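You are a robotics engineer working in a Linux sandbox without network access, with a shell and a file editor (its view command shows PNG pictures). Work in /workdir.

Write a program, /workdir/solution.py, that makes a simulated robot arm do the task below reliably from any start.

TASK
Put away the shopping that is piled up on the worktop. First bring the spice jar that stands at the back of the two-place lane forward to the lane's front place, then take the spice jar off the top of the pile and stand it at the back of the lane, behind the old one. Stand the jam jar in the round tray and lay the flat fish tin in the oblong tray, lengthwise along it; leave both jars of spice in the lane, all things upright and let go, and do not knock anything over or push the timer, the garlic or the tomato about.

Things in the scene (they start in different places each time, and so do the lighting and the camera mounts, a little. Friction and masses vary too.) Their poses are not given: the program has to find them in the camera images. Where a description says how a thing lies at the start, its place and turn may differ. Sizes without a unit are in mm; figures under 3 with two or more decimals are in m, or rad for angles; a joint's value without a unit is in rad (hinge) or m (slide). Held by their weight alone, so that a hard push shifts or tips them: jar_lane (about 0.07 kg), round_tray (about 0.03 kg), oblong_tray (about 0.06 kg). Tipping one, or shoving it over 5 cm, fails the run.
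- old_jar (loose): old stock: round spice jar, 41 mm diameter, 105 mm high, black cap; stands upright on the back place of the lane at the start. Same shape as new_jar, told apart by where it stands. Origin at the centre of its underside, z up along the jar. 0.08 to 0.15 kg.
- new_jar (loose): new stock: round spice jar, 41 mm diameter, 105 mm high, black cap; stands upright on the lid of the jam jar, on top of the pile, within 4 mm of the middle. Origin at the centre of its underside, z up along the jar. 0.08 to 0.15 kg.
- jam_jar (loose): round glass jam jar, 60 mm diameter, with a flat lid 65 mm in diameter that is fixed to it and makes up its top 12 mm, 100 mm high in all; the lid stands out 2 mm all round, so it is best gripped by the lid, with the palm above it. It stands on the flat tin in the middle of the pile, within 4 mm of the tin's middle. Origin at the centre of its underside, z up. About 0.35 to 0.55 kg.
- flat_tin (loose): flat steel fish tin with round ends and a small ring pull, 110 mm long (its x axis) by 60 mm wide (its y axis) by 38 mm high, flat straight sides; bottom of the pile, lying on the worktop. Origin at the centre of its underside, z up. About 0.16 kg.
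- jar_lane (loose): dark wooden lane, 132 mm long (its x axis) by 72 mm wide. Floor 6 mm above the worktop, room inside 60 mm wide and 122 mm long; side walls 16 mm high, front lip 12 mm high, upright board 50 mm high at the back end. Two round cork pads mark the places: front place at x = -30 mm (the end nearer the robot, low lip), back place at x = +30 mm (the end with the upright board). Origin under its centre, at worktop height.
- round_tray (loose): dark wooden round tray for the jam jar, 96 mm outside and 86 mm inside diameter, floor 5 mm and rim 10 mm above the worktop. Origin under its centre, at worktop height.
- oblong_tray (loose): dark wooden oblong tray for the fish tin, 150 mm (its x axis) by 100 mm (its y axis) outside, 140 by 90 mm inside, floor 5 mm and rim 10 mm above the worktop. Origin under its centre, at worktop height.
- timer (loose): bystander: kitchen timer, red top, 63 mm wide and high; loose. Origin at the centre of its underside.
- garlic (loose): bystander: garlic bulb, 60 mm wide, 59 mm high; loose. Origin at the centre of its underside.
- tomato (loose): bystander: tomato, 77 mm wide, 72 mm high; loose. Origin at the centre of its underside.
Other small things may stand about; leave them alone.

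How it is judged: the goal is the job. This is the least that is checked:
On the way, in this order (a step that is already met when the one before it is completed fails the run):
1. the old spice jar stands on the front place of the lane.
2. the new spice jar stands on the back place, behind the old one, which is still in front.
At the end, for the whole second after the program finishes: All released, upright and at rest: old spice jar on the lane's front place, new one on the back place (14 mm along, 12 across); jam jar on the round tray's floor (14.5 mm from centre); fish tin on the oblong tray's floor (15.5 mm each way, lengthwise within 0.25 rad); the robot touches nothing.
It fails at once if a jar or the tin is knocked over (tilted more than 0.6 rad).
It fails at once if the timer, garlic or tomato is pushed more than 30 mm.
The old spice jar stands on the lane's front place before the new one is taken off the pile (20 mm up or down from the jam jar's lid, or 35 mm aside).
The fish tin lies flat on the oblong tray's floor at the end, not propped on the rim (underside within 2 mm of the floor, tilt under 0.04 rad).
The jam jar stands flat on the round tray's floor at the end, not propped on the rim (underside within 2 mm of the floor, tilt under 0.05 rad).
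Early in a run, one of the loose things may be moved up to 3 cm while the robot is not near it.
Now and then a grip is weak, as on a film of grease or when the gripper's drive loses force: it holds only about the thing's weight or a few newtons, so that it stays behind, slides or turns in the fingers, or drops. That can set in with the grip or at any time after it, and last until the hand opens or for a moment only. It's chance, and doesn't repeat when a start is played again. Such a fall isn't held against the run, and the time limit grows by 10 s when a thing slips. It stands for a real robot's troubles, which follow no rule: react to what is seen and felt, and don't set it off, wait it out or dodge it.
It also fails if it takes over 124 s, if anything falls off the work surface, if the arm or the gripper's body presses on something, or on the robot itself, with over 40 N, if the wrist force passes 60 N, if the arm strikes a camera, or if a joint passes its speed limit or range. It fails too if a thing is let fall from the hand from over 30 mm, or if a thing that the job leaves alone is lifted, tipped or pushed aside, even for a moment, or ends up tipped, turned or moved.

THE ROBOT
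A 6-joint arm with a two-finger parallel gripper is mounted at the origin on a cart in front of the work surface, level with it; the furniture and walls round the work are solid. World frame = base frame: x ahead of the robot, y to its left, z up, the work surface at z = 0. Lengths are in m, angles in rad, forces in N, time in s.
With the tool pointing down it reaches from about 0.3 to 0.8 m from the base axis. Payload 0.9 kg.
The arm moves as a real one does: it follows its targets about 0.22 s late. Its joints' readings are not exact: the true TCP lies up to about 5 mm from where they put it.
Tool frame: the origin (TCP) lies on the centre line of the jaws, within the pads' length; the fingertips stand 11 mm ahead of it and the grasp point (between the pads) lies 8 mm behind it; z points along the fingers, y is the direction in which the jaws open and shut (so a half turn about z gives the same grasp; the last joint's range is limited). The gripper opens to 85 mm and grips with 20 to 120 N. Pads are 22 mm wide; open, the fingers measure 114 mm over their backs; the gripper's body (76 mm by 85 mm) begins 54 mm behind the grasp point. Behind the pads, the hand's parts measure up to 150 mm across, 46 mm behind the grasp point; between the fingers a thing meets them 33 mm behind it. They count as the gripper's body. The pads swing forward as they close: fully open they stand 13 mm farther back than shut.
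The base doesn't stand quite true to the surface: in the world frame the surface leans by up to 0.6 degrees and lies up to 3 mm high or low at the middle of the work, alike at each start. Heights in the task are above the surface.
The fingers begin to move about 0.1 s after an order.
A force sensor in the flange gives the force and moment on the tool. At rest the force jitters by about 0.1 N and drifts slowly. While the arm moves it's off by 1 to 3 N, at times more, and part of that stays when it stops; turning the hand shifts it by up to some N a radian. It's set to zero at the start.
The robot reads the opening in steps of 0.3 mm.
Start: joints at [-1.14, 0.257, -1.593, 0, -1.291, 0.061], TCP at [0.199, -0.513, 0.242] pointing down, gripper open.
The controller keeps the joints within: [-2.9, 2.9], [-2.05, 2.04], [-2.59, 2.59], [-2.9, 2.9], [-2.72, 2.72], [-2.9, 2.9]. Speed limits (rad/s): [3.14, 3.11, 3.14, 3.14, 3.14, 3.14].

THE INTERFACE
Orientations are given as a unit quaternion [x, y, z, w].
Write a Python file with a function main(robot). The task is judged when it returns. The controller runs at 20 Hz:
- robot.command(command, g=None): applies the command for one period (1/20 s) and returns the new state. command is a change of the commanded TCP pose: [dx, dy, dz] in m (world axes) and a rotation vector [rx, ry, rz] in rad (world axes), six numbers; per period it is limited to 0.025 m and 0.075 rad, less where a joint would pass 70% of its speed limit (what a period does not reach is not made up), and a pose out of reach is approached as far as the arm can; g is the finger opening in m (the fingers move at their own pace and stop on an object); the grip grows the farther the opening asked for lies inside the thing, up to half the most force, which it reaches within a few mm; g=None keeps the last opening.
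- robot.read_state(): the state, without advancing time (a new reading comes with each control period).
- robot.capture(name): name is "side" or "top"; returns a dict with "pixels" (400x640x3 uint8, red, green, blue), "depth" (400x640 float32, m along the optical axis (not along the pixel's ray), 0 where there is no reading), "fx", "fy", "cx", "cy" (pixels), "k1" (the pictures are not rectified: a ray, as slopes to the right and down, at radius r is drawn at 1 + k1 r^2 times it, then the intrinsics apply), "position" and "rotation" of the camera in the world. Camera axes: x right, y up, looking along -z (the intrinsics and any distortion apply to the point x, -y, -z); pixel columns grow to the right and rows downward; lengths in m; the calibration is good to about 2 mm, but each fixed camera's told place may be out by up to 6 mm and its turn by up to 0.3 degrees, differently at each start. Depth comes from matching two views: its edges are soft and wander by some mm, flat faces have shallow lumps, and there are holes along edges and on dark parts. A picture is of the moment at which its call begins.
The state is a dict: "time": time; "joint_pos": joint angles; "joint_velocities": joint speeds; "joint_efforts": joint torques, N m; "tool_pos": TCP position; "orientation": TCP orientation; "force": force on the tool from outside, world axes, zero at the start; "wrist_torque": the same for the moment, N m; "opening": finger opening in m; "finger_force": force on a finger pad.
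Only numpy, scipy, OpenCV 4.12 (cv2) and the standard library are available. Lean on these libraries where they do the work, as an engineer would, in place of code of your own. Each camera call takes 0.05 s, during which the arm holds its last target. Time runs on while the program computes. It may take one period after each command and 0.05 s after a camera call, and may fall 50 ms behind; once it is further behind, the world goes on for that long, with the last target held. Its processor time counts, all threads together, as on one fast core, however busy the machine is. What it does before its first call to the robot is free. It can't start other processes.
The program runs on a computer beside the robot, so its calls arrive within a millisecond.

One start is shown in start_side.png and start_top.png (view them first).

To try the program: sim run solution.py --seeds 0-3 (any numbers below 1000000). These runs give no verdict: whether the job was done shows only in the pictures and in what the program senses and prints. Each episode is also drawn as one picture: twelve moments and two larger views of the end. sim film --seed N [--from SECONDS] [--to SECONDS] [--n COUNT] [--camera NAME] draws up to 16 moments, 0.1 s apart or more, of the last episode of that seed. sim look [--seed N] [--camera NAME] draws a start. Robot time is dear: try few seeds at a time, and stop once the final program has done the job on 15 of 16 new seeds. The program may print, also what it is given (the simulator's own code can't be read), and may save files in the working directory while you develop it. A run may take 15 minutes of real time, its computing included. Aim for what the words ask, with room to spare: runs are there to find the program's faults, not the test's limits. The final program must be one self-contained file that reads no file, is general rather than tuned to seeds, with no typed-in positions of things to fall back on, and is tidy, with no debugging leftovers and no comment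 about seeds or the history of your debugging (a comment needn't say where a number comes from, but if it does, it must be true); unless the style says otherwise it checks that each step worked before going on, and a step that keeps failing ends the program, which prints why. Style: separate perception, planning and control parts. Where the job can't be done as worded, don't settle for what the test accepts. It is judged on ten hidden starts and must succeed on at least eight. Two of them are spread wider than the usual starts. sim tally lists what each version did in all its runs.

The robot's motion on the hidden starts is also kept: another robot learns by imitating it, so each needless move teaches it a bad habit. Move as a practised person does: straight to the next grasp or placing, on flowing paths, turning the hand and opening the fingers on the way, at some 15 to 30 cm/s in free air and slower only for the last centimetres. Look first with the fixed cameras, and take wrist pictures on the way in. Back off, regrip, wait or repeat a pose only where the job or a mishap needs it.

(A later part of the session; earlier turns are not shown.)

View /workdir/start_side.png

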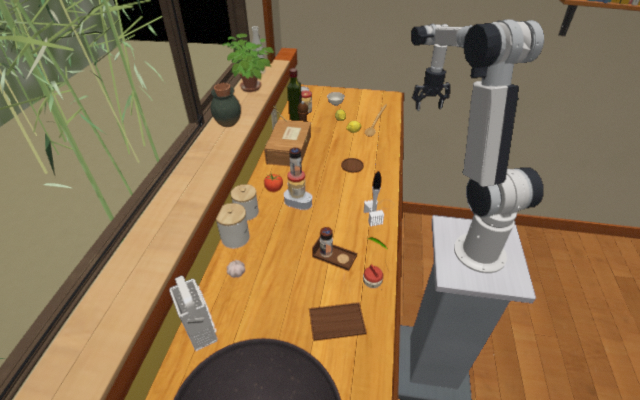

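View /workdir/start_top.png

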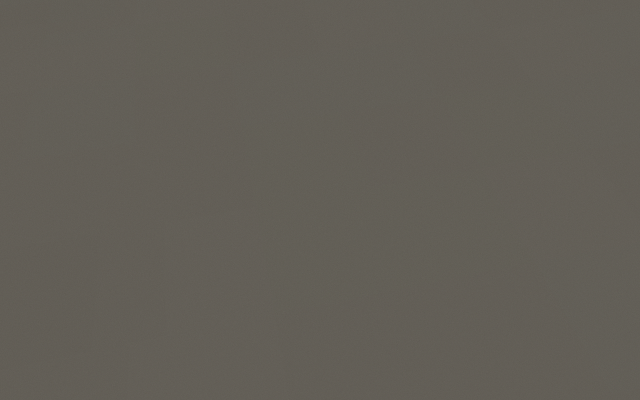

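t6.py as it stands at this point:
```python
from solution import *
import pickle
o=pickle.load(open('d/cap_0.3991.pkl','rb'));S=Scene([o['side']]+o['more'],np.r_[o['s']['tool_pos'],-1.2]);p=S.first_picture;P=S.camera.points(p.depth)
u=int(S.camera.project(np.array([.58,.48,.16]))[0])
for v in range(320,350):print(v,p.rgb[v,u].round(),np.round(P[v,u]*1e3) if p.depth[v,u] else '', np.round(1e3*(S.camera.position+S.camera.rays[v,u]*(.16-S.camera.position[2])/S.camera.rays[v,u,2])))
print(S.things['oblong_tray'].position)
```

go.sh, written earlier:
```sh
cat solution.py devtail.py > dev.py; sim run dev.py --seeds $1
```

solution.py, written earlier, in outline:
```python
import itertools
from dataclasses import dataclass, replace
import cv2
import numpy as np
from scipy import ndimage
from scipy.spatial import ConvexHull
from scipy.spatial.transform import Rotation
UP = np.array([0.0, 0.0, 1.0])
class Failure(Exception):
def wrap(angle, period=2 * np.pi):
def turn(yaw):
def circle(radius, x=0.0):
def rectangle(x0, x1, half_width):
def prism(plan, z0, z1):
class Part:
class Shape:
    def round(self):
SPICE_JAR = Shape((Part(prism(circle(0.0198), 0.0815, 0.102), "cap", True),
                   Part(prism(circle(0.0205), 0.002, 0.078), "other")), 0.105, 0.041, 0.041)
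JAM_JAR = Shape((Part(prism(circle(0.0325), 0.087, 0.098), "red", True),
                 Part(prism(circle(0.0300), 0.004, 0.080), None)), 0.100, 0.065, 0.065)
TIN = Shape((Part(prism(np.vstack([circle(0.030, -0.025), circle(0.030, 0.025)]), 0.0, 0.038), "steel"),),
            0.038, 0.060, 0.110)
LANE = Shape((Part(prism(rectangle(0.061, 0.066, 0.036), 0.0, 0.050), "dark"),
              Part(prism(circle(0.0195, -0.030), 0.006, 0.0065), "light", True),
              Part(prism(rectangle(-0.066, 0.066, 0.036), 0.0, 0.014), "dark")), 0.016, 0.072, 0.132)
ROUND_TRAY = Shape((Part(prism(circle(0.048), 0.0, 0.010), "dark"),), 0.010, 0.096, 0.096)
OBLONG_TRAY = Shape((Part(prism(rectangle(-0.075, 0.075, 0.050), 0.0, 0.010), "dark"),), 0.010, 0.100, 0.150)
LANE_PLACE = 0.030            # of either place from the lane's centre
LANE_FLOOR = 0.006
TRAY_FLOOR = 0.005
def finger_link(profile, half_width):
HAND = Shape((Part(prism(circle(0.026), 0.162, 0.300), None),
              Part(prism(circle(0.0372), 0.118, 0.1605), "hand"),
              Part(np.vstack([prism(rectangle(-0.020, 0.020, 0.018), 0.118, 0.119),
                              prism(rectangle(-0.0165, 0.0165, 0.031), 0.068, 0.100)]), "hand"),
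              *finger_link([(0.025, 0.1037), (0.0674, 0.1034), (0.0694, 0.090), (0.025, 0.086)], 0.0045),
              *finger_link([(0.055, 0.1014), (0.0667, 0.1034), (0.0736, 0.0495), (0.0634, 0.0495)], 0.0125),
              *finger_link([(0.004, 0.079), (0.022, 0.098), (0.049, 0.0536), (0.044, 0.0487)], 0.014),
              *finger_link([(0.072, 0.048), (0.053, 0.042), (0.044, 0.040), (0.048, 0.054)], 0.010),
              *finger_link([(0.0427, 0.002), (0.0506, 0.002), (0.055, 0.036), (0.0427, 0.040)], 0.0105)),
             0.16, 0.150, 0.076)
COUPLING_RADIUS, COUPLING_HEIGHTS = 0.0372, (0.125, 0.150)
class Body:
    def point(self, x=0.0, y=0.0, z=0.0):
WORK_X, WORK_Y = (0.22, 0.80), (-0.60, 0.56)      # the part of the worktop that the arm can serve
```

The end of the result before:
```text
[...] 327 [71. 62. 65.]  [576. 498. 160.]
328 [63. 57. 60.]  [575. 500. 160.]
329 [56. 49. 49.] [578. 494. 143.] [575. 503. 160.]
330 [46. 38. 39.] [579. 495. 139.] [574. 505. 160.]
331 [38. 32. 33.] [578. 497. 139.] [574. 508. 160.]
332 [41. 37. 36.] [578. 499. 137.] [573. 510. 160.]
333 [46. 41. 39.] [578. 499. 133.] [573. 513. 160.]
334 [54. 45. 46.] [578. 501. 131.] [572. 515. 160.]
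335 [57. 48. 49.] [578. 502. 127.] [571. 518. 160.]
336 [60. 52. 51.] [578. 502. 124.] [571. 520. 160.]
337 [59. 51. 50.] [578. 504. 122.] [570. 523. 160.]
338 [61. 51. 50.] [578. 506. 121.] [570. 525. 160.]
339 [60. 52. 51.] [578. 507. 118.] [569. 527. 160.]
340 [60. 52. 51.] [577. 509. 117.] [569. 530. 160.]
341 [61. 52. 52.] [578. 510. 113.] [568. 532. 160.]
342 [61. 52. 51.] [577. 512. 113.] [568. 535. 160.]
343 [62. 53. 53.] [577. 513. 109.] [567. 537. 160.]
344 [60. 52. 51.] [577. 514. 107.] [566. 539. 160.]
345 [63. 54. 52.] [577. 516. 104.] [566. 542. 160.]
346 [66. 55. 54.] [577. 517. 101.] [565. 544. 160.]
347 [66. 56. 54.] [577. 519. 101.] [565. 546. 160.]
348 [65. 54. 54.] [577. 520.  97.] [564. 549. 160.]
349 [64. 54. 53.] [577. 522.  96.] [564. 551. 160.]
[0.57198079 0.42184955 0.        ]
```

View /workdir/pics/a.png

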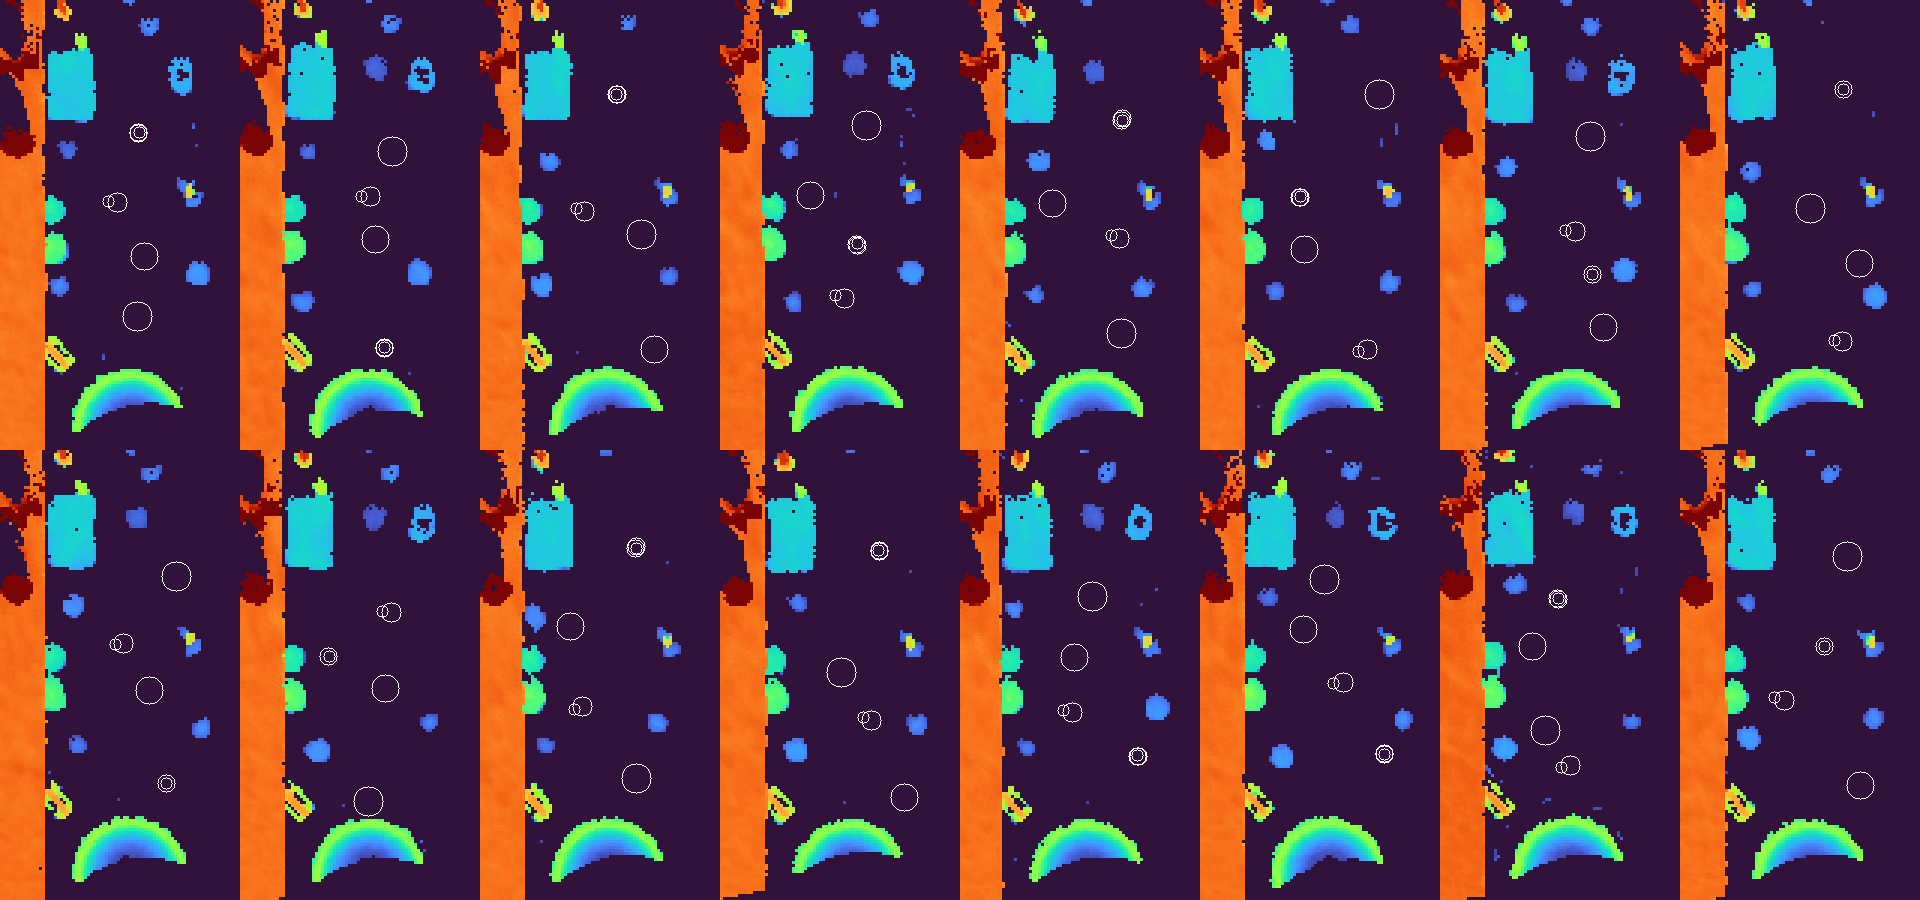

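```bash
cd /workdir; cat > t6.py <<'E'
from solution import *
import pickle,glob
for f in sorted(glob.glob('d/cap*'))[:8]:
    o=pickle.load(open(f,'rb'));S=Scene([o['side']]+o['more'][:2],np.r_[o['s']['tool_pos'],-1.2]);p=S.first_picture;c=S.clutter
    c=c[np.linalg.norm(c[:,:2]-(.35,-.12),axis=1)<.08];t=c[c[:,2].argmax()]
    z=np.arange(.15,.3,.002);uv=S.camera.project(np.c_[np.tile(t[:2],(len(z),1)),z]);r=sample(p.rgb,uv[None])[0,:,0]
    print(t.round(3),z[r<150].max())
E
python3 t6.py; bash go.sh 0
```

```text
[ 0.372 -0.1    0.19 ] 0.29800000000000015
seed 0: ran (27.94 s, 0.34 s of it while the program computed)
  peaks (forces smoothed over 0.04 s; joint_speed as a share of its limit): {'wrist_N': 25.17, 'joint_speed': 0.37}
  printed:
    4.99 grip True 39.1 62 F [-5.  -0.4 11. ] err [0.5, -0.2, 1.4]
    6.74 release at [624.0, 94.2, 96.1] Fz [-0.9 -1.2 -0.6 15.9 16.5]
    9.54 grip True 39.1 64 F [-4.5 -0.8 17.3] err [0.6, -0.3, 1.3]
    12.29 release at [679.9, 74.1, 97.1] Fz [-0.8 -1.3 -1.5 14.  14.6]
    13.14 MOVED round_tray [9.4, 13.0, 0.0] 0.8
    14.94 grip True 62.7 64 F [-7.3  0.3 23.3] err [1.0, -0.5, 1.7]
    18.34 release at [409.8, 382.0, 89.6] Fz [-4.5 -5.3 -5.6  6.2 16.1]
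    22.24 grip True 59.1 69 F [-7.3 -5.6 24.1] err [0.8, -0.3, 1.4]
    25.39 release at [443.2, -395.6, 25.9] Fz [-2.2 -1.3 -1.  24.2 23.6]
    26.59 END old_jar [0.5, -0.9] s0.52 | new_jar [2.0, -2.8] s0.52 | jam_jar [1.8, -1.0] s0.83 | tin [0.4, 1.2] s0.76 yaw -0.01
    scale -0.0013 z0 -1.8 bias 1.4
    d/run_0.3695.pkl
seed 0 drawn, picture: /workdir/pics/film_18_0.png
1 run
Traceback (most recent call last):
  File "/workdir/t6.py", line 5, in <module>
    c=c[np.linalg.norm(c[:,:2]-(.35,-.12),axis=1)<.08];t=c[c[:,2].argmax()]
                                                           ~~~~~~~~~~~~~^^
ValueError: attempt to get argmax of an empty sequence
```

View /workdir/pics/film_18_0.png

```bash
cd /workdir; sed -i 's/(.35,-.12)/(.38,-.12)/; s/np.arange(.15,.3,.002)/np.arange(.15,.24,.002)/' t6.py; python3 t6.py; cat > lg.py <<'E'
import pickle,sys,numpy as np
log,caps,ev=pickle.load(open('d/run_%s.pkl'%sys.argv[1],'rb'))
rs=list(map(float,sys.argv[2:]));p=log[0][2]['tool_pos'].copy()
for c,g,s in log:
    p=p+c[:3]
    if any(a<=s['time']<=b for a,b in zip(rs[::2],rs[1::2])): print('%.2f'%s['time'],np.round(s['tool_pos']*1e3,1),'lead',np.round((p-s['tool_pos'])*1e3,1),'F',np.round(s['force'],1),'M',np.round(s['wrist_torque'],2),'g %.1f o %.1f ff %.1f'%(g*1e3,s['opening']*1e3,s['finger_force']))
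if not rs:
    for e in ev:print(*e)
E
python3 lg.py 0.3695 4.4 7.1 14.4 15.6 24.8 25.8; python3 lg.py 0.3695 | grep -v "learn 0.001 "
```

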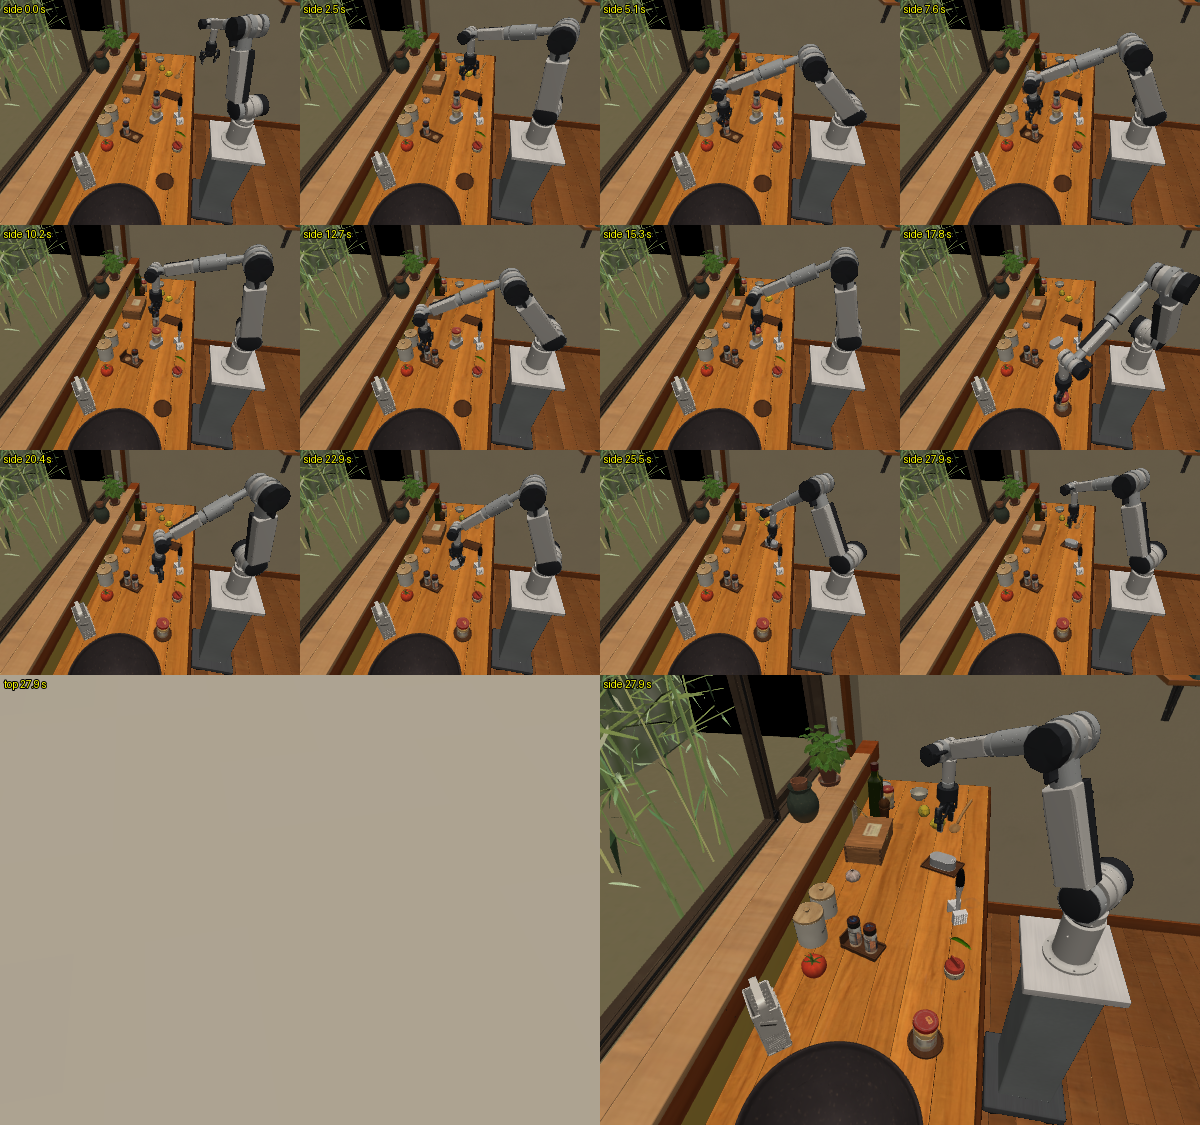

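```text
[ 0.372 -0.1    0.19 ] 0.21600000000000005
4.44 [691.   74.1 103.1] lead [ -0.3   0.2 -11.1] F [-4.4 -1.3 -0.3] M [-0.03  0.15  0.03] g 67.0 o 72.7 ff 0.0
4.49 [690.9  74.1  99.8] lead [-0.3  0.2 -8. ] F [-4.7 -0.6 -0.3] M [-0.02  0.16  0.03] g 67.0 o 67.5 ff 0.0
4.54 [690.9  74.2  97.4] lead [-0.2  0.1 -5.6] F [-4.8 -0.6  0.1] M [-0.03  0.16  0.03] g 67.0 o 66.9 ff 0.0
4.59 [690.9  74.2  95.8] lead [-0.2  0.1 -3.9] F [-4.6 -0.9 -0.4] M [-0.03  0.17  0.04] g 67.0 o 66.9 ff 0.0
4.64 [690.9  74.3  94.7] lead [-0.2  0.  -2.9] F [-4.9 -1.3 -0. ] M [-0.04  0.18  0.05] g 67.0 o 66.9 ff 0.0
4.69 [690.9  74.3  94. ] lead [-0.2 -0.  -2.1] F [-5.5 -1.1  0.1] M [-0.02  0.17  0.04] g 27.0 o 66.9 ff 0.0
4.74 [690.9  74.3  93.5] lead [-0.2 -0.1 -1.7] F [-5.3 -1.   0.2] M [-0.03  0.19  0.03] g 27.0 o 66.9 ff 0.0
4.79 [690.9  74.4  93.2] lead [-0.2 -0.1 -1.4] F [-5.3 -1.2 -0.2] M [-0.03  0.18  0.04] g 27.0 o 61.0 ff 0.0
4.84 [690.8  74.4  92.9] lead [-0.2 -0.1 -1.1] F [-5.1 -0.7  0.2] M [-0.03  0.17  0.03] g 27.0 o 53.9 ff 0.0
4.89 [690.8  74.4  92.7] lead [-0.2 -0.1 -0.9] F [-5.   0.3  1.2] M [0.37 0.06 0.03] g 27.0 o 46.5 ff 1.3
4.94 [691.   74.4  92.8] lead [-0.4 -0.1 -1. ] F [-6.1  0.3 11.7] M [-0.1   0.5   0.03] g 27.0 o 39.1 ff 50.6
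4.99 [691.1  74.3  92.9] lead [-0.4 -0.1 -1.1] F [-5.  -0.4 11. ] M [0.03 0.31 0.02] g 27.0 o 39.1 ff 61.7
5.04 [691.1  74.3  92.9] lead [-0.4 -0.1 -0.9] F [-5.8 -0.6 10.3] M [0.05 0.31 0.01] g 27.0 o 39.1 ff 61.7
5.09 [691.1  74.4  92.9] lead [-0.4 -0.1 -0.1] F [-5.4 -0.  10.2] M [0.03 0.31 0.02] g 27.0 o 39.1 ff 61.7
5.14 [691.1  74.4  92.9] lead [-0.4 -0.1  1.6] F [-5.6 -0.1 10.1] M [0.02 0.3  0.02] g 27.0 o 39.1 ff 61.7
5.19 [691.1  74.4  92.9] lead [-0.4 -0.1  4.4] F [-5.5 -0.2 10.2] M [0.04 0.31 0.02] g 27.0 o 39.1 ff 61.7
5.24 [691.1  74.4  92.9] lead [-0.3 -0.1  8.7] F [-5.7 -0.2 10.3] M [0.03 0.31 0.01] g 27.0 o 39.1 ff 61.7
5.29 [691.   74.4  92.9] lead [-0.4 -0.1 14.6] F [-4.7  0.5  9.8] M [0.25 0.1  0.02] g 27.0 o 39.1 ff 61.6
5.34 [690.2  74.2  93. ] lead [-0.7  0.4 21.1] F [-4.8 -0.9 -1.4] M [-0.03  0.14  0.05] g 27.0 o 39.1 ff 60.6
5.39 [688.3  73.9  94. ] lead [-1.8  1.6 26.4] F [-5.2 -0.5 -2.7] M [-0.04  0.17  0.02] g 27.0 o 39.1 ff 60.5
5.44 [687.2  73.8  97.4] lead [-6.2  3.5 28.3] F [-5.3 -1.7 -2.1] M [-0.09  0.18  0.03] g 27.0 o 39.1 ff 60.5
5.49 [686.5  74.  103. ] lead [-13.4   5.7  26.4] F [-5.  -2.1 -2.4] M [-0.08  0.18  0.03] g 27.0 o 39.1 ff 60.5
5.54 [686.3  75.  110.6] lead [-22.9   7.9  20.7] F [-4.  -1.2 -1.2] M [-0.06  0.08  0.04] g 27.0 o 39.1 ff 60.5
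5.59 [684.   76.5 117.8] lead [-30.9   9.6  14. ] F [-5.  -0.7 -0.4] M [-0.05  0.06  0.03] g 27.0 o 39.1 ff 60.5
5.64 [678.6  78.4 123.2] lead [-34.6  10.6   7.8] F [-4.5 -1.3 -1.1] M [-0.05  0.07  0.03] g 27.0 o 39.1 ff 60.5
5.69 [670.7  80.6 126.9] lead [-33.6  10.6   2.3] F [-4.5 -1.5 -0.1] M [-0.06  0.18  0.04] g 27.0 o 39.1 ff 60.5
5.74 [662.5  83.2 129.2] lead [-30.    9.4  -2.9] F [-4.1 -1.3  0.2] M [-0.03  0.17  0.03] g 27.0 o 39.1 ff 60.5
5.79 [654.9  85.9 130.3] lead [-25.    7.6  -7.9] F [-4.3 -1.9 -0.5] M [-0.02  0.17  0.03] g 27.0 o 39.1 ff 60.5
5.84 [648.   88.3 130.3] lead [-19.2   5.5 -12.2] F [-3.9 -1.5 -1.1] M [-0.02  0.18  0.03] g 27.0 o 39.1 ff 60.5
5.89 [642.4  90.2 129.2] lead [-13.8   3.7 -15.4] F [-5.  -2.1 -0.3] M [-0.04  0.19  0.02] g 27.0 o 39.1 ff 60.5
5.94 [638.1  91.7 127. ] lead [ -9.5   2.2 -17. ] F [-4.3 -1.2 -0.9] M [-0.03  0.2   0.02] g 27.0 o 39.1 ff 60.5
5.99 [635.1  92.7 123.7] lead [ -6.6   1.3 -17. ] F [-4.4  0.4 -0.6] M [0.01 0.19 0.02] g 27.0 o 39.1 ff 60.5
6.04 [633.   93.2 119.8] lead [ -4.5   0.7 -15.8] F [-4.8 -1.  -1.5] M [-0.03  0.2   0.03] g 27.0 o 39.1 ff 60.5
6.09 [631.6  93.5 116.7] lead [ -3.1   0.5 -14.9] F [-4.6 -0.4 -2.4] M [-0.02  0.19  0.03] g 27.0 o 39.1 ff 60.5
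6.14 [630.9  93.6 114.2] lead [ -2.5   0.4 -14.4] F [-5.1 -0.8 -0.8] M [-0.01  0.17  0.03] g 27.0 o 39.1 ff 60.5
6.19 [630.6  93.7 111.6] lead [ -2.1   0.3 -13.3] F [-4.7 -1.6 -1. ] M [-0.04  0.15  0.03] g 27.0 o 39.1 ff 60.5
6.24 [630.2  93.7 108.6] lead [ -1.7   0.3 -11.7] F [-5.5 -0.9 -1.4] M [-0.05  0.17  0.03] g 27.0 o 39.1 ff 60.5
6.29 [629.7  93.7 105.5] lead [-1.2  0.3 -9.9] F [-5.3 -1.4 -0.8] M [-0.01  0.16  0.04] g 27.0 o 39.1 ff 60.5
6.34 [629.3  93.7 102.8] lead [-0.9  0.3 -8.2] F [-4.7 -0.7 -1.1] M [0.   0.16 0.03] g 27.0 o 39.1 ff 60.5
6.39 [629.   93.7 100.5] lead [-0.6  0.4 -7. ] F [-4.6 -1.5 -1. ] M [-0.02  0.16  0.03] g 27.0 o 39.1 ff 60.5
6.44 [628.8  93.7  98.6] lead [-0.4  0.3 -6.1] F [-5.2 -0.7 -1.3] M [-0.02  0.16  0.03] g 27.0 o 39.1 ff 60.5
6.49 [628.8  93.7  97. ] lead [-0.3  0.3 -5.5] F [-5.2 -0.9 -1.2] M [-0.02  0.17  0.04] g 27.0 o 39.1 ff 60.5
6.54 [628.7  93.8  95.7] lead [-0.3  0.3 -5.2] F [-5.3 -1.2 -0.9] M [-0.02  0.16  0.04] g 27.0 o 39.1 ff 60.5
6.59 [628.7  93.8  94.5] lead [-0.3  0.2 -5. ] F [-5.1 -0.7 -1.2] M [-0.01  0.17  0.04] g 27.0 o 39.1 ff 60.5
6.64 [628.6  93.8  93.3] lead [-0.2  0.2 -4.8] F [-4.8 -0.9 -0.6] M [-0.01  0.17  0.04] g 27.0 o 39.1 ff 60.5
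6.69 [628.9  93.9  93.1] lead [-0.5  0.2 -5.6] F [-6.5 -0.7 15.9] M [-0.35  0.63  0.02] g 27.0 o 39.1 ff 62.1
6.74 [629.   93.9  93.1] lead [-0.  -0.3  0.3] F [-7.6 -1.6 16.5] M [-0.61  0.91  0.02] g 27.0 o 39.1 ff 62.2
6.79 [629.   93.9  93.1] lead [-0.1 -0.3  0.3] F [-7.8 -1.9 16.5] M [-0.7   0.98  0.02] g 63.0 o 39.1 ff 62.2
6.84 [629.   93.9  93.1] lead [-0.1 -0.3  0.3] F [-8.2 -1.8 16.4] M [-0.7   0.99  0.01] g 63.0 o 39.1 ff 62.2
6.89 [629.   93.9  92.8] lead [-0.  -0.3  0.7] F [-4.7 -0.6  1.7] M [-0.    0.16  0.04] g 63.0 o 44.9 ff 0.0
6.94 [628.9  93.9  92.6] lead [ 0.  -0.3  0.8] F [-5.  -0.   0.7] M [0.   0.16 0.04] g 63.0 o 52.3 ff 0.0
6.99 [628.9  93.9  92.6] lead [ 0.1 -0.3  1.3] F [-4.8 -0.   0.7] M [0.   0.18 0.05] g 63.0 o 59.8 ff 0.0
7.04 [628.9  93.9  92.6] lead [ 0.1 -0.3  2.8] F [-5.2  0.   0.4] M [0.   0.19 0.04] g 63.0 o 63.0 ff 0.0
7.09 [628.9  93.9  92.6] lead [ 0.1 -0.3  6.2] F [-5.4  0.  -0. ] M [0.   0.17 0.05] g 63.0 o 63.0 ff 0.0
14.44 [524.3 -94.2 128. ] lead [-0.5 -0.5 -8.9] F [-4.7 -0.9 -1.2] M [-0.03  0.17  0.03] g 85.0 o 84.9 ff 0.0
14.49 [524.1 -94.3 125.2] lead [-0.3 -0.4 -6.2] F [-4.8 -0.8 -0. ] M [-0.04  0.17  0.04] g 85.0 o 84.9 ff 0.0
14.54 [524.  -94.4 123.2] lead [-0.2 -0.3 -4.2] F [-5.4 -1.3 -0.2] M [-0.04  0.19  0.05] g 85.0 o 84.9 ff 0.0
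14.59 [524.  -94.5 121.9] lead [-0.2 -0.3 -2.9] F [-5.1 -0.9 -0.7] M [-0.04  0.18  0.03] g 85.0 o 84.9 ff 0.0
14.64 [524.  -94.6 121.1] lead [-0.2 -0.2 -2.1] F [-5.1 -1.6 -0.7] M [-0.06  0.17  0.02] g 51.0 o 84.9 ff 0.0
14.69 [524.  -94.6 120.6] lead [-0.2 -0.1 -1.6] F [-5.  -0.9 -0.5] M [-0.04  0.18  0.03] g 51.0 o 84.9 ff 0.0
14.74 [524.  -94.7 120.3] lead [-0.2 -0.1 -1.3] F [-5.1 -1.1 -0.8] M [-0.03  0.18  0.03] g 51.0 o 79.5 ff 0.0
14.79 [524.  -94.7 120.1] lead [-0.2 -0.1 -1. ] F [-5.  -1.1 -0.4] M [-0.04  0.17  0.03] g 51.0 o 72.7 ff 0.0
14.84 [524.  -94.6 119.9] lead [-0.2 -0.1 -0.9] F [-4.2  7.   4.5] M [ 1.48 -0.2   0.03] g 51.0 o 65.9 ff 3.6
14.89 [524.6 -95.1 120.4] lead [-0.9  0.3 -1.4] F [-6.7  0.7 24.3] M [0.46 0.5  0.04] g 51.0 o 62.7 ff 63.8
14.94 [524.6 -95.1 120.5] lead [-0.9  0.3 -1.4] F [-7.3  0.3 23.3] M [0.27 0.62 0.01] g 51.0 o 62.7 ff 63.7
14.99 [524.6 -95.1 120.5] lead [-0.9  0.3 -1.2] F [-6.8  0.8 23.3] M [0.29 0.61 0.01] g 51.0 o 62.7 ff 63.7
15.04 [524.6 -95.1 120.5] lead [-0.9  0.3 -0.4] F [-7.4  0.7 23. ] M [0.29 0.62 0.02] g 51.0 o 62.7 ff 63.7
15.09 [524.6 -95.1 120.5] lead [-0.8  0.3  1.4] F [-7.3  0.8 23.5] M [0.28 0.63 0.02] g 51.0 o 62.7 ff 63.7
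15.14 [524.6 -95.1 120.5] lead [-0.8  0.3  4.3] F [-7.3  0.9 23.1] M [0.28 0.6  0.01] g 51.0 o 62.7 ff 63.7
15.19 [524.6 -95.  120.5] lead [-0.7  0.2  8.8] F [-6.   1.1 21.4] M [0.29 0.44 0.01] g 51.0 o 62.7 ff 63.7
15.24 [524.5 -95.  120.6] lead [-0.6  0.2 15. ] F [-1.9 -0.5  6.9] M [ 0.03 -0.2   0.03] g 51.0 o 62.7 ff 63.5
15.29 [523.1 -94.9 120.8] lead [ 0.8  0.5 22.4] F [-4.4 -0.7 -6.8] M [-0.07  0.08  0.04] g 51.0 o 62.7 ff 66.5
15.34 [520.8 -94.6 122.2] lead [ 2.7  2.1 28.7] F [-6.  -1.2 -8.1] M [-0.04  0.24  0.03] g 51.0 o 62.7 ff 66.6
15.44 [520.5 -94.6 132.4] lead [ 2.1  6.1 25.3] F [-5.3 -1.  -5.4] M [-0.02  0.21  0.03] g 51.0 o 62.7 ff 66.6
15.49 [521.7 -94.7 139. ] lead [-1.1 15.4 24.4] F [-5.2 -1.9 -4.7] M [-0.12  0.12  0.04] g 51.0 o 62.7 ff 66.6
15.54 [522.1 -93.7 145.2] lead [-4.5 27.2 20.8] F [-4.8 -3.3 -5.5] M [-0.22  0.11  0.04] g 51.0 o 62.7 ff 66.6
15.59 [521.6 -90.4 150.9] lead [-7.5 39.2 15.2] F [-4.1 -3.7 -5.1] M [-0.25  0.12  0.03] g 51.0 o 62.7 ff 66.6
24.84 [ 450.  -394.5   38.3] lead [ -1.3  -0.2 -10.7] F [-3.9 -1.  -1.8] M [-0.04  0.16  0.03] g 46.0 o 59.1 ff 65.7
24.89 [ 450.3 -394.9   35.9] lead [-1.6  0.2 -9.5] F [-5.3 -0.5 -2.2] M [-0.03  0.18  0.05] g 46.0 o 59.1 ff 65.7
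24.94 [ 450.6 -395.2   33.9] lead [-1.9  0.5 -8.7] F [-4.7 -0.5 -2.1] M [-0.02  0.16  0.04] g 46.0 o 59.1 ff 65.7
24.99 [ 450.6 -395.4   32. ] lead [-1.9  0.7 -7.8] F [-4.8 -1.9 -1.7] M [-0.05  0.14  0.03] g 46.0 o 59.1 ff 65.7
25.04 [ 450.3 -395.3   30.1] lead [-1.6  0.6 -7. ] F [-4.8 -1.7 -2.1] M [-0.03  0.17  0.03] g 46.0 o 59.1 ff 65.7
25.09 [ 449.9 -395.1   28.3] lead [-1.3  0.4 -6.2] F [-4.7 -0.5 -2.3] M [-0.02  0.17  0.03] g 46.0 o 59.1 ff 65.7
25.14 [ 449.7 -394.9   26.8] lead [-1.   0.3 -5.7] F [-4.8 -1.3 -1.5] M [-0.02  0.17  0.03] g 46.0 o 59.1 ff 65.7
25.19 [ 449.5 -394.9   25.4] lead [-0.8  0.2 -5.3] F [-4.8 -0.9 -2.2] M [-0.02  0.17  0.03] g 46.0 o 59.1 ff 65.7
25.24 [ 449.3 -394.8   24.2] lead [-0.7  0.2 -5.1] F [-4.9 -1.8 -1.3] M [-0.04  0.18  0.03] g 46.0 o 59.1 ff 65.7
25.29 [ 449.2 -394.8   23. ] lead [-0.5  0.1 -4.9] F [-4.8 -1.1 -1. ] M [-0.03  0.18  0.03] g 46.0 o 59.1 ff 65.7
25.34 [ 449.2 -394.8   22.5] lead [-0.6  0.2 -5.3] F [-7.4  3.1 24.2] M [0.77 0.76 0.04] g 46.0 o 59.1 ff 68.7
25.39 [ 449.2 -394.8   22.5] lead [ 0.1 -0.2  0.3] F [-6.8  3.2 23.6] M [0.83 0.66 0.02] g 46.0 o 59.1 ff 68.7
25.44 [ 449.2 -394.8   22.5] lead [ 0.1 -0.2  0.3] F [-6.9  3.3 23.6] M [0.83 0.67 0.04] g 82.0 o 59.1 ff 68.7
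25.49 [ 449.2 -394.8   22.5] lead [ 0.1 -0.2  0.3] F [-6.6  3.6 23.5] M [0.84 0.66 0.02] g 82.0 o 59.1 ff 68.7
25.54 [ 449.3 -394.8   22. ] lead [ 0.1 -0.2  0.8] F [-4.1 -1.5  1.8] M [-0.07  0.1   0.03] g 82.0 o 64.9 ff 0.0
25.59 [ 449.2 -394.8   21.8] lead [ 0.1 -0.3  0.9] F [-4.3 -1.2  1.1] M [-0.05  0.13  0.04] g 82.0 o 71.7 ff 0.0
25.64 [ 449.2 -394.8   21.8] lead [ 0.2 -0.3  1.4] F [-4.9 -0.8  0.2] M [-0.04  0.15  0.04] g 82.0 o 78.5 ff 0.0
25.69 [ 449.2 -394.8   21.8] lead [ 0.2 -0.3  2.9] F [-4.9 -1.   0.8] M [-0.05  0.15  0.05] g 82.0 o 81.7 ff 0.0
25.74 [ 449.2 -394.8   21.8] lead [ 0.2 -0.3  6.2] F [-4.5 -0.9  0.6] M [-0.04  0.15  0.03] g 82.0 o 82.0 ff 0.0
25.79 [ 448.7 -394.4   21.8] lead [ 0.7 -0.7 11.8] F [-5.  -1.1  0.3] M [-0.04  0.16  0.02] g 82.0 o 82.0 ff 0.0
0.10 learn 0.0015 -1.8
0.10 learn 0.0015 3.2
0.10 learn 0.0015 0.8
0.10 learn 0.005 -0.1
0.64 learn 0.005 -1.0
0.74 track old_jar True [0.1, -0.1, 0.0] 0.53
0.79 track lane True [0.0, 0.0, 0.0] 0.7
1.09 learn 0.005 0.9
1.19 track old_jar True [-0.0, 0.0, 0.0] 0.53
1.24 track lane True [0.0, 0.0, 0.0] 0.7
1.54 learn 0.005 7.9
1.64 track old_jar True [-0.1, 0.1, 0.0] 0.52
1.69 track lane True [-0.0, -0.0, 0.0] 0.7
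1.99 learn 0.005 5.3
2.09 track old_jar True [0.1, -0.1, 0.0] 0.52
2.14 track lane True [-0.0, 0.0, 0.0] 0.71
2.44 learn 0.005 5.8
2.54 track old_jar True [0.0, -0.1, 0.0] 0.52
2.59 track lane True [0.1, -0.0, 0.0] 0.7
2.89 learn 0.005 -2.4
2.99 track old_jar True [0.1, -0.0, 0.0] 0.53
3.04 track lane True [-0.0, -0.0, 0.0] 0.7
3.34 learn 0.005 -4.1
3.44 track old_jar True [0.0, -0.1, 0.0] 0.53
3.49 track lane True [0.0, 0.0, 0.0] 0.7
3.79 learn 0.005 0.3
3.89 track old_jar True [-0.0, 0.1, 0.0] 0.51
3.94 track lane True [0.0, 0.0, 0.0] 0.71
7.54 track new_jar True [0.0, -0.0, 0.0] 0.63
7.59 track lane True [0.0, 0.0, 0.0] 0.71
7.64 track old_jar True [-0.9, -1.2, 0.0] 0.4
7.89 learn 0.005 2.9
7.99 track new_jar True [0.1, 0.1, 0.0] 0.67
8.04 track lane True [-0.7, 0.0, 0.0] 0.56
8.09 track old_jar True [-0.2, -0.1, 0.0] 0.52
8.34 learn 0.005 -1.4
8.44 track new_jar True [-0.1, -0.0, 0.0] 0.66
8.49 track lane True [0.1, -0.2, 0.0] 0.54
8.54 track old_jar True [-0.0, -0.0, 0.0] 0.52
10.04 track lane True [-0.0, -0.0, 0.0] 0.54
10.49 track lane True [0.0, 0.0, 0.0] 0.55
10.94 track lane True [0.0, -0.0, 0.0] 0.54
13.09 track jam_jar True [-0.1, 1.2, 0.0] 0.89
13.14 track round_tray True [9.4, 13.0, 0.0] 0.8
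13.19 track new_jar True [1.0, -3.4, 0.0] 0.37
13.44 learn 0.005 2.0
13.54 track jam_jar True [-0.0, 0.0, 0.0] 0.88
13.59 track round_tray True [0.0, 0.0, 0.0] 0.8
13.64 track new_jar True [-0.5, 0.2, 0.0] 0.52
15.44 track round_tray True [-0.0, -0.0, 0.0] 0.8
15.89 track round_tray True [-0.0, -0.0, 0.0] 0.8
16.34 track round_tray True [-0.0, -0.0, 0.0] 0.8
16.79 track round_tray True [0.0, 0.0, 0.0] 0.8
19.04 learn 0.005 2.5
19.14 track tin True [0.1, 0.3, 0.0] 0.85
19.19 track oblong_tray True [-0.0, -0.0, 0.0] 0.8
19.24 track jam_jar True [2.1, -1.3, 0.0] 0.42
19.49 learn 0.005 2.4
19.59 track tin True [0.0, 0.0, 0.0] 0.85
19.64 track oblong_tray True [-0.2, 0.2, 0.0] 0.71
19.69 track jam_jar True [-0.7, 0.3, 0.0] 0.84
19.94 learn 0.005 -0.6
20.04 track tin False [0.0, 0.0, 0.0] 0.85
20.09 track oblong_tray False [0.0, 0.0, 0.0] 0.71
20.14 track jam_jar True [0.0, 0.0, 0.0] 0.84
20.39 learn 0.005 1.6
20.49 track tin True [0.0, 0.0, 0.0] 0.85
20.54 track oblong_tray True [0.0, 0.0, 0.0] 0.71
20.59 track jam_jar True [-0.0, 0.0, 0.0] 0.84
20.84 learn 0.005 2.1
20.94 track tin True [0.0, 0.0, 0.0] 0.85
20.99 track oblong_tray True [0.2, 0.2, 0.0] 0.58
21.04 track jam_jar True [-0.0, -0.0, 0.0] 0.84
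22.74 track oblong_tray True [-0.1, -0.1, 0.0] 0.64
23.19 track oblong_tray True [0.4, 0.1, 0.0] 0.55
23.64 track oblong_tray True [0.0, 0.0, 0.0] 0.55
Traceback (most recent call last):
  File "/workdir/t6.py", line 5, in <module>
    c=c[np.linalg.norm(c[:,:2]-(.38,-.12),axis=1)<.08];t=c[c[:,2].argmax()]
                                                           ~~~~~~~~~~~~~^^
ValueError: attempt to get argmax of an empty sequence
```

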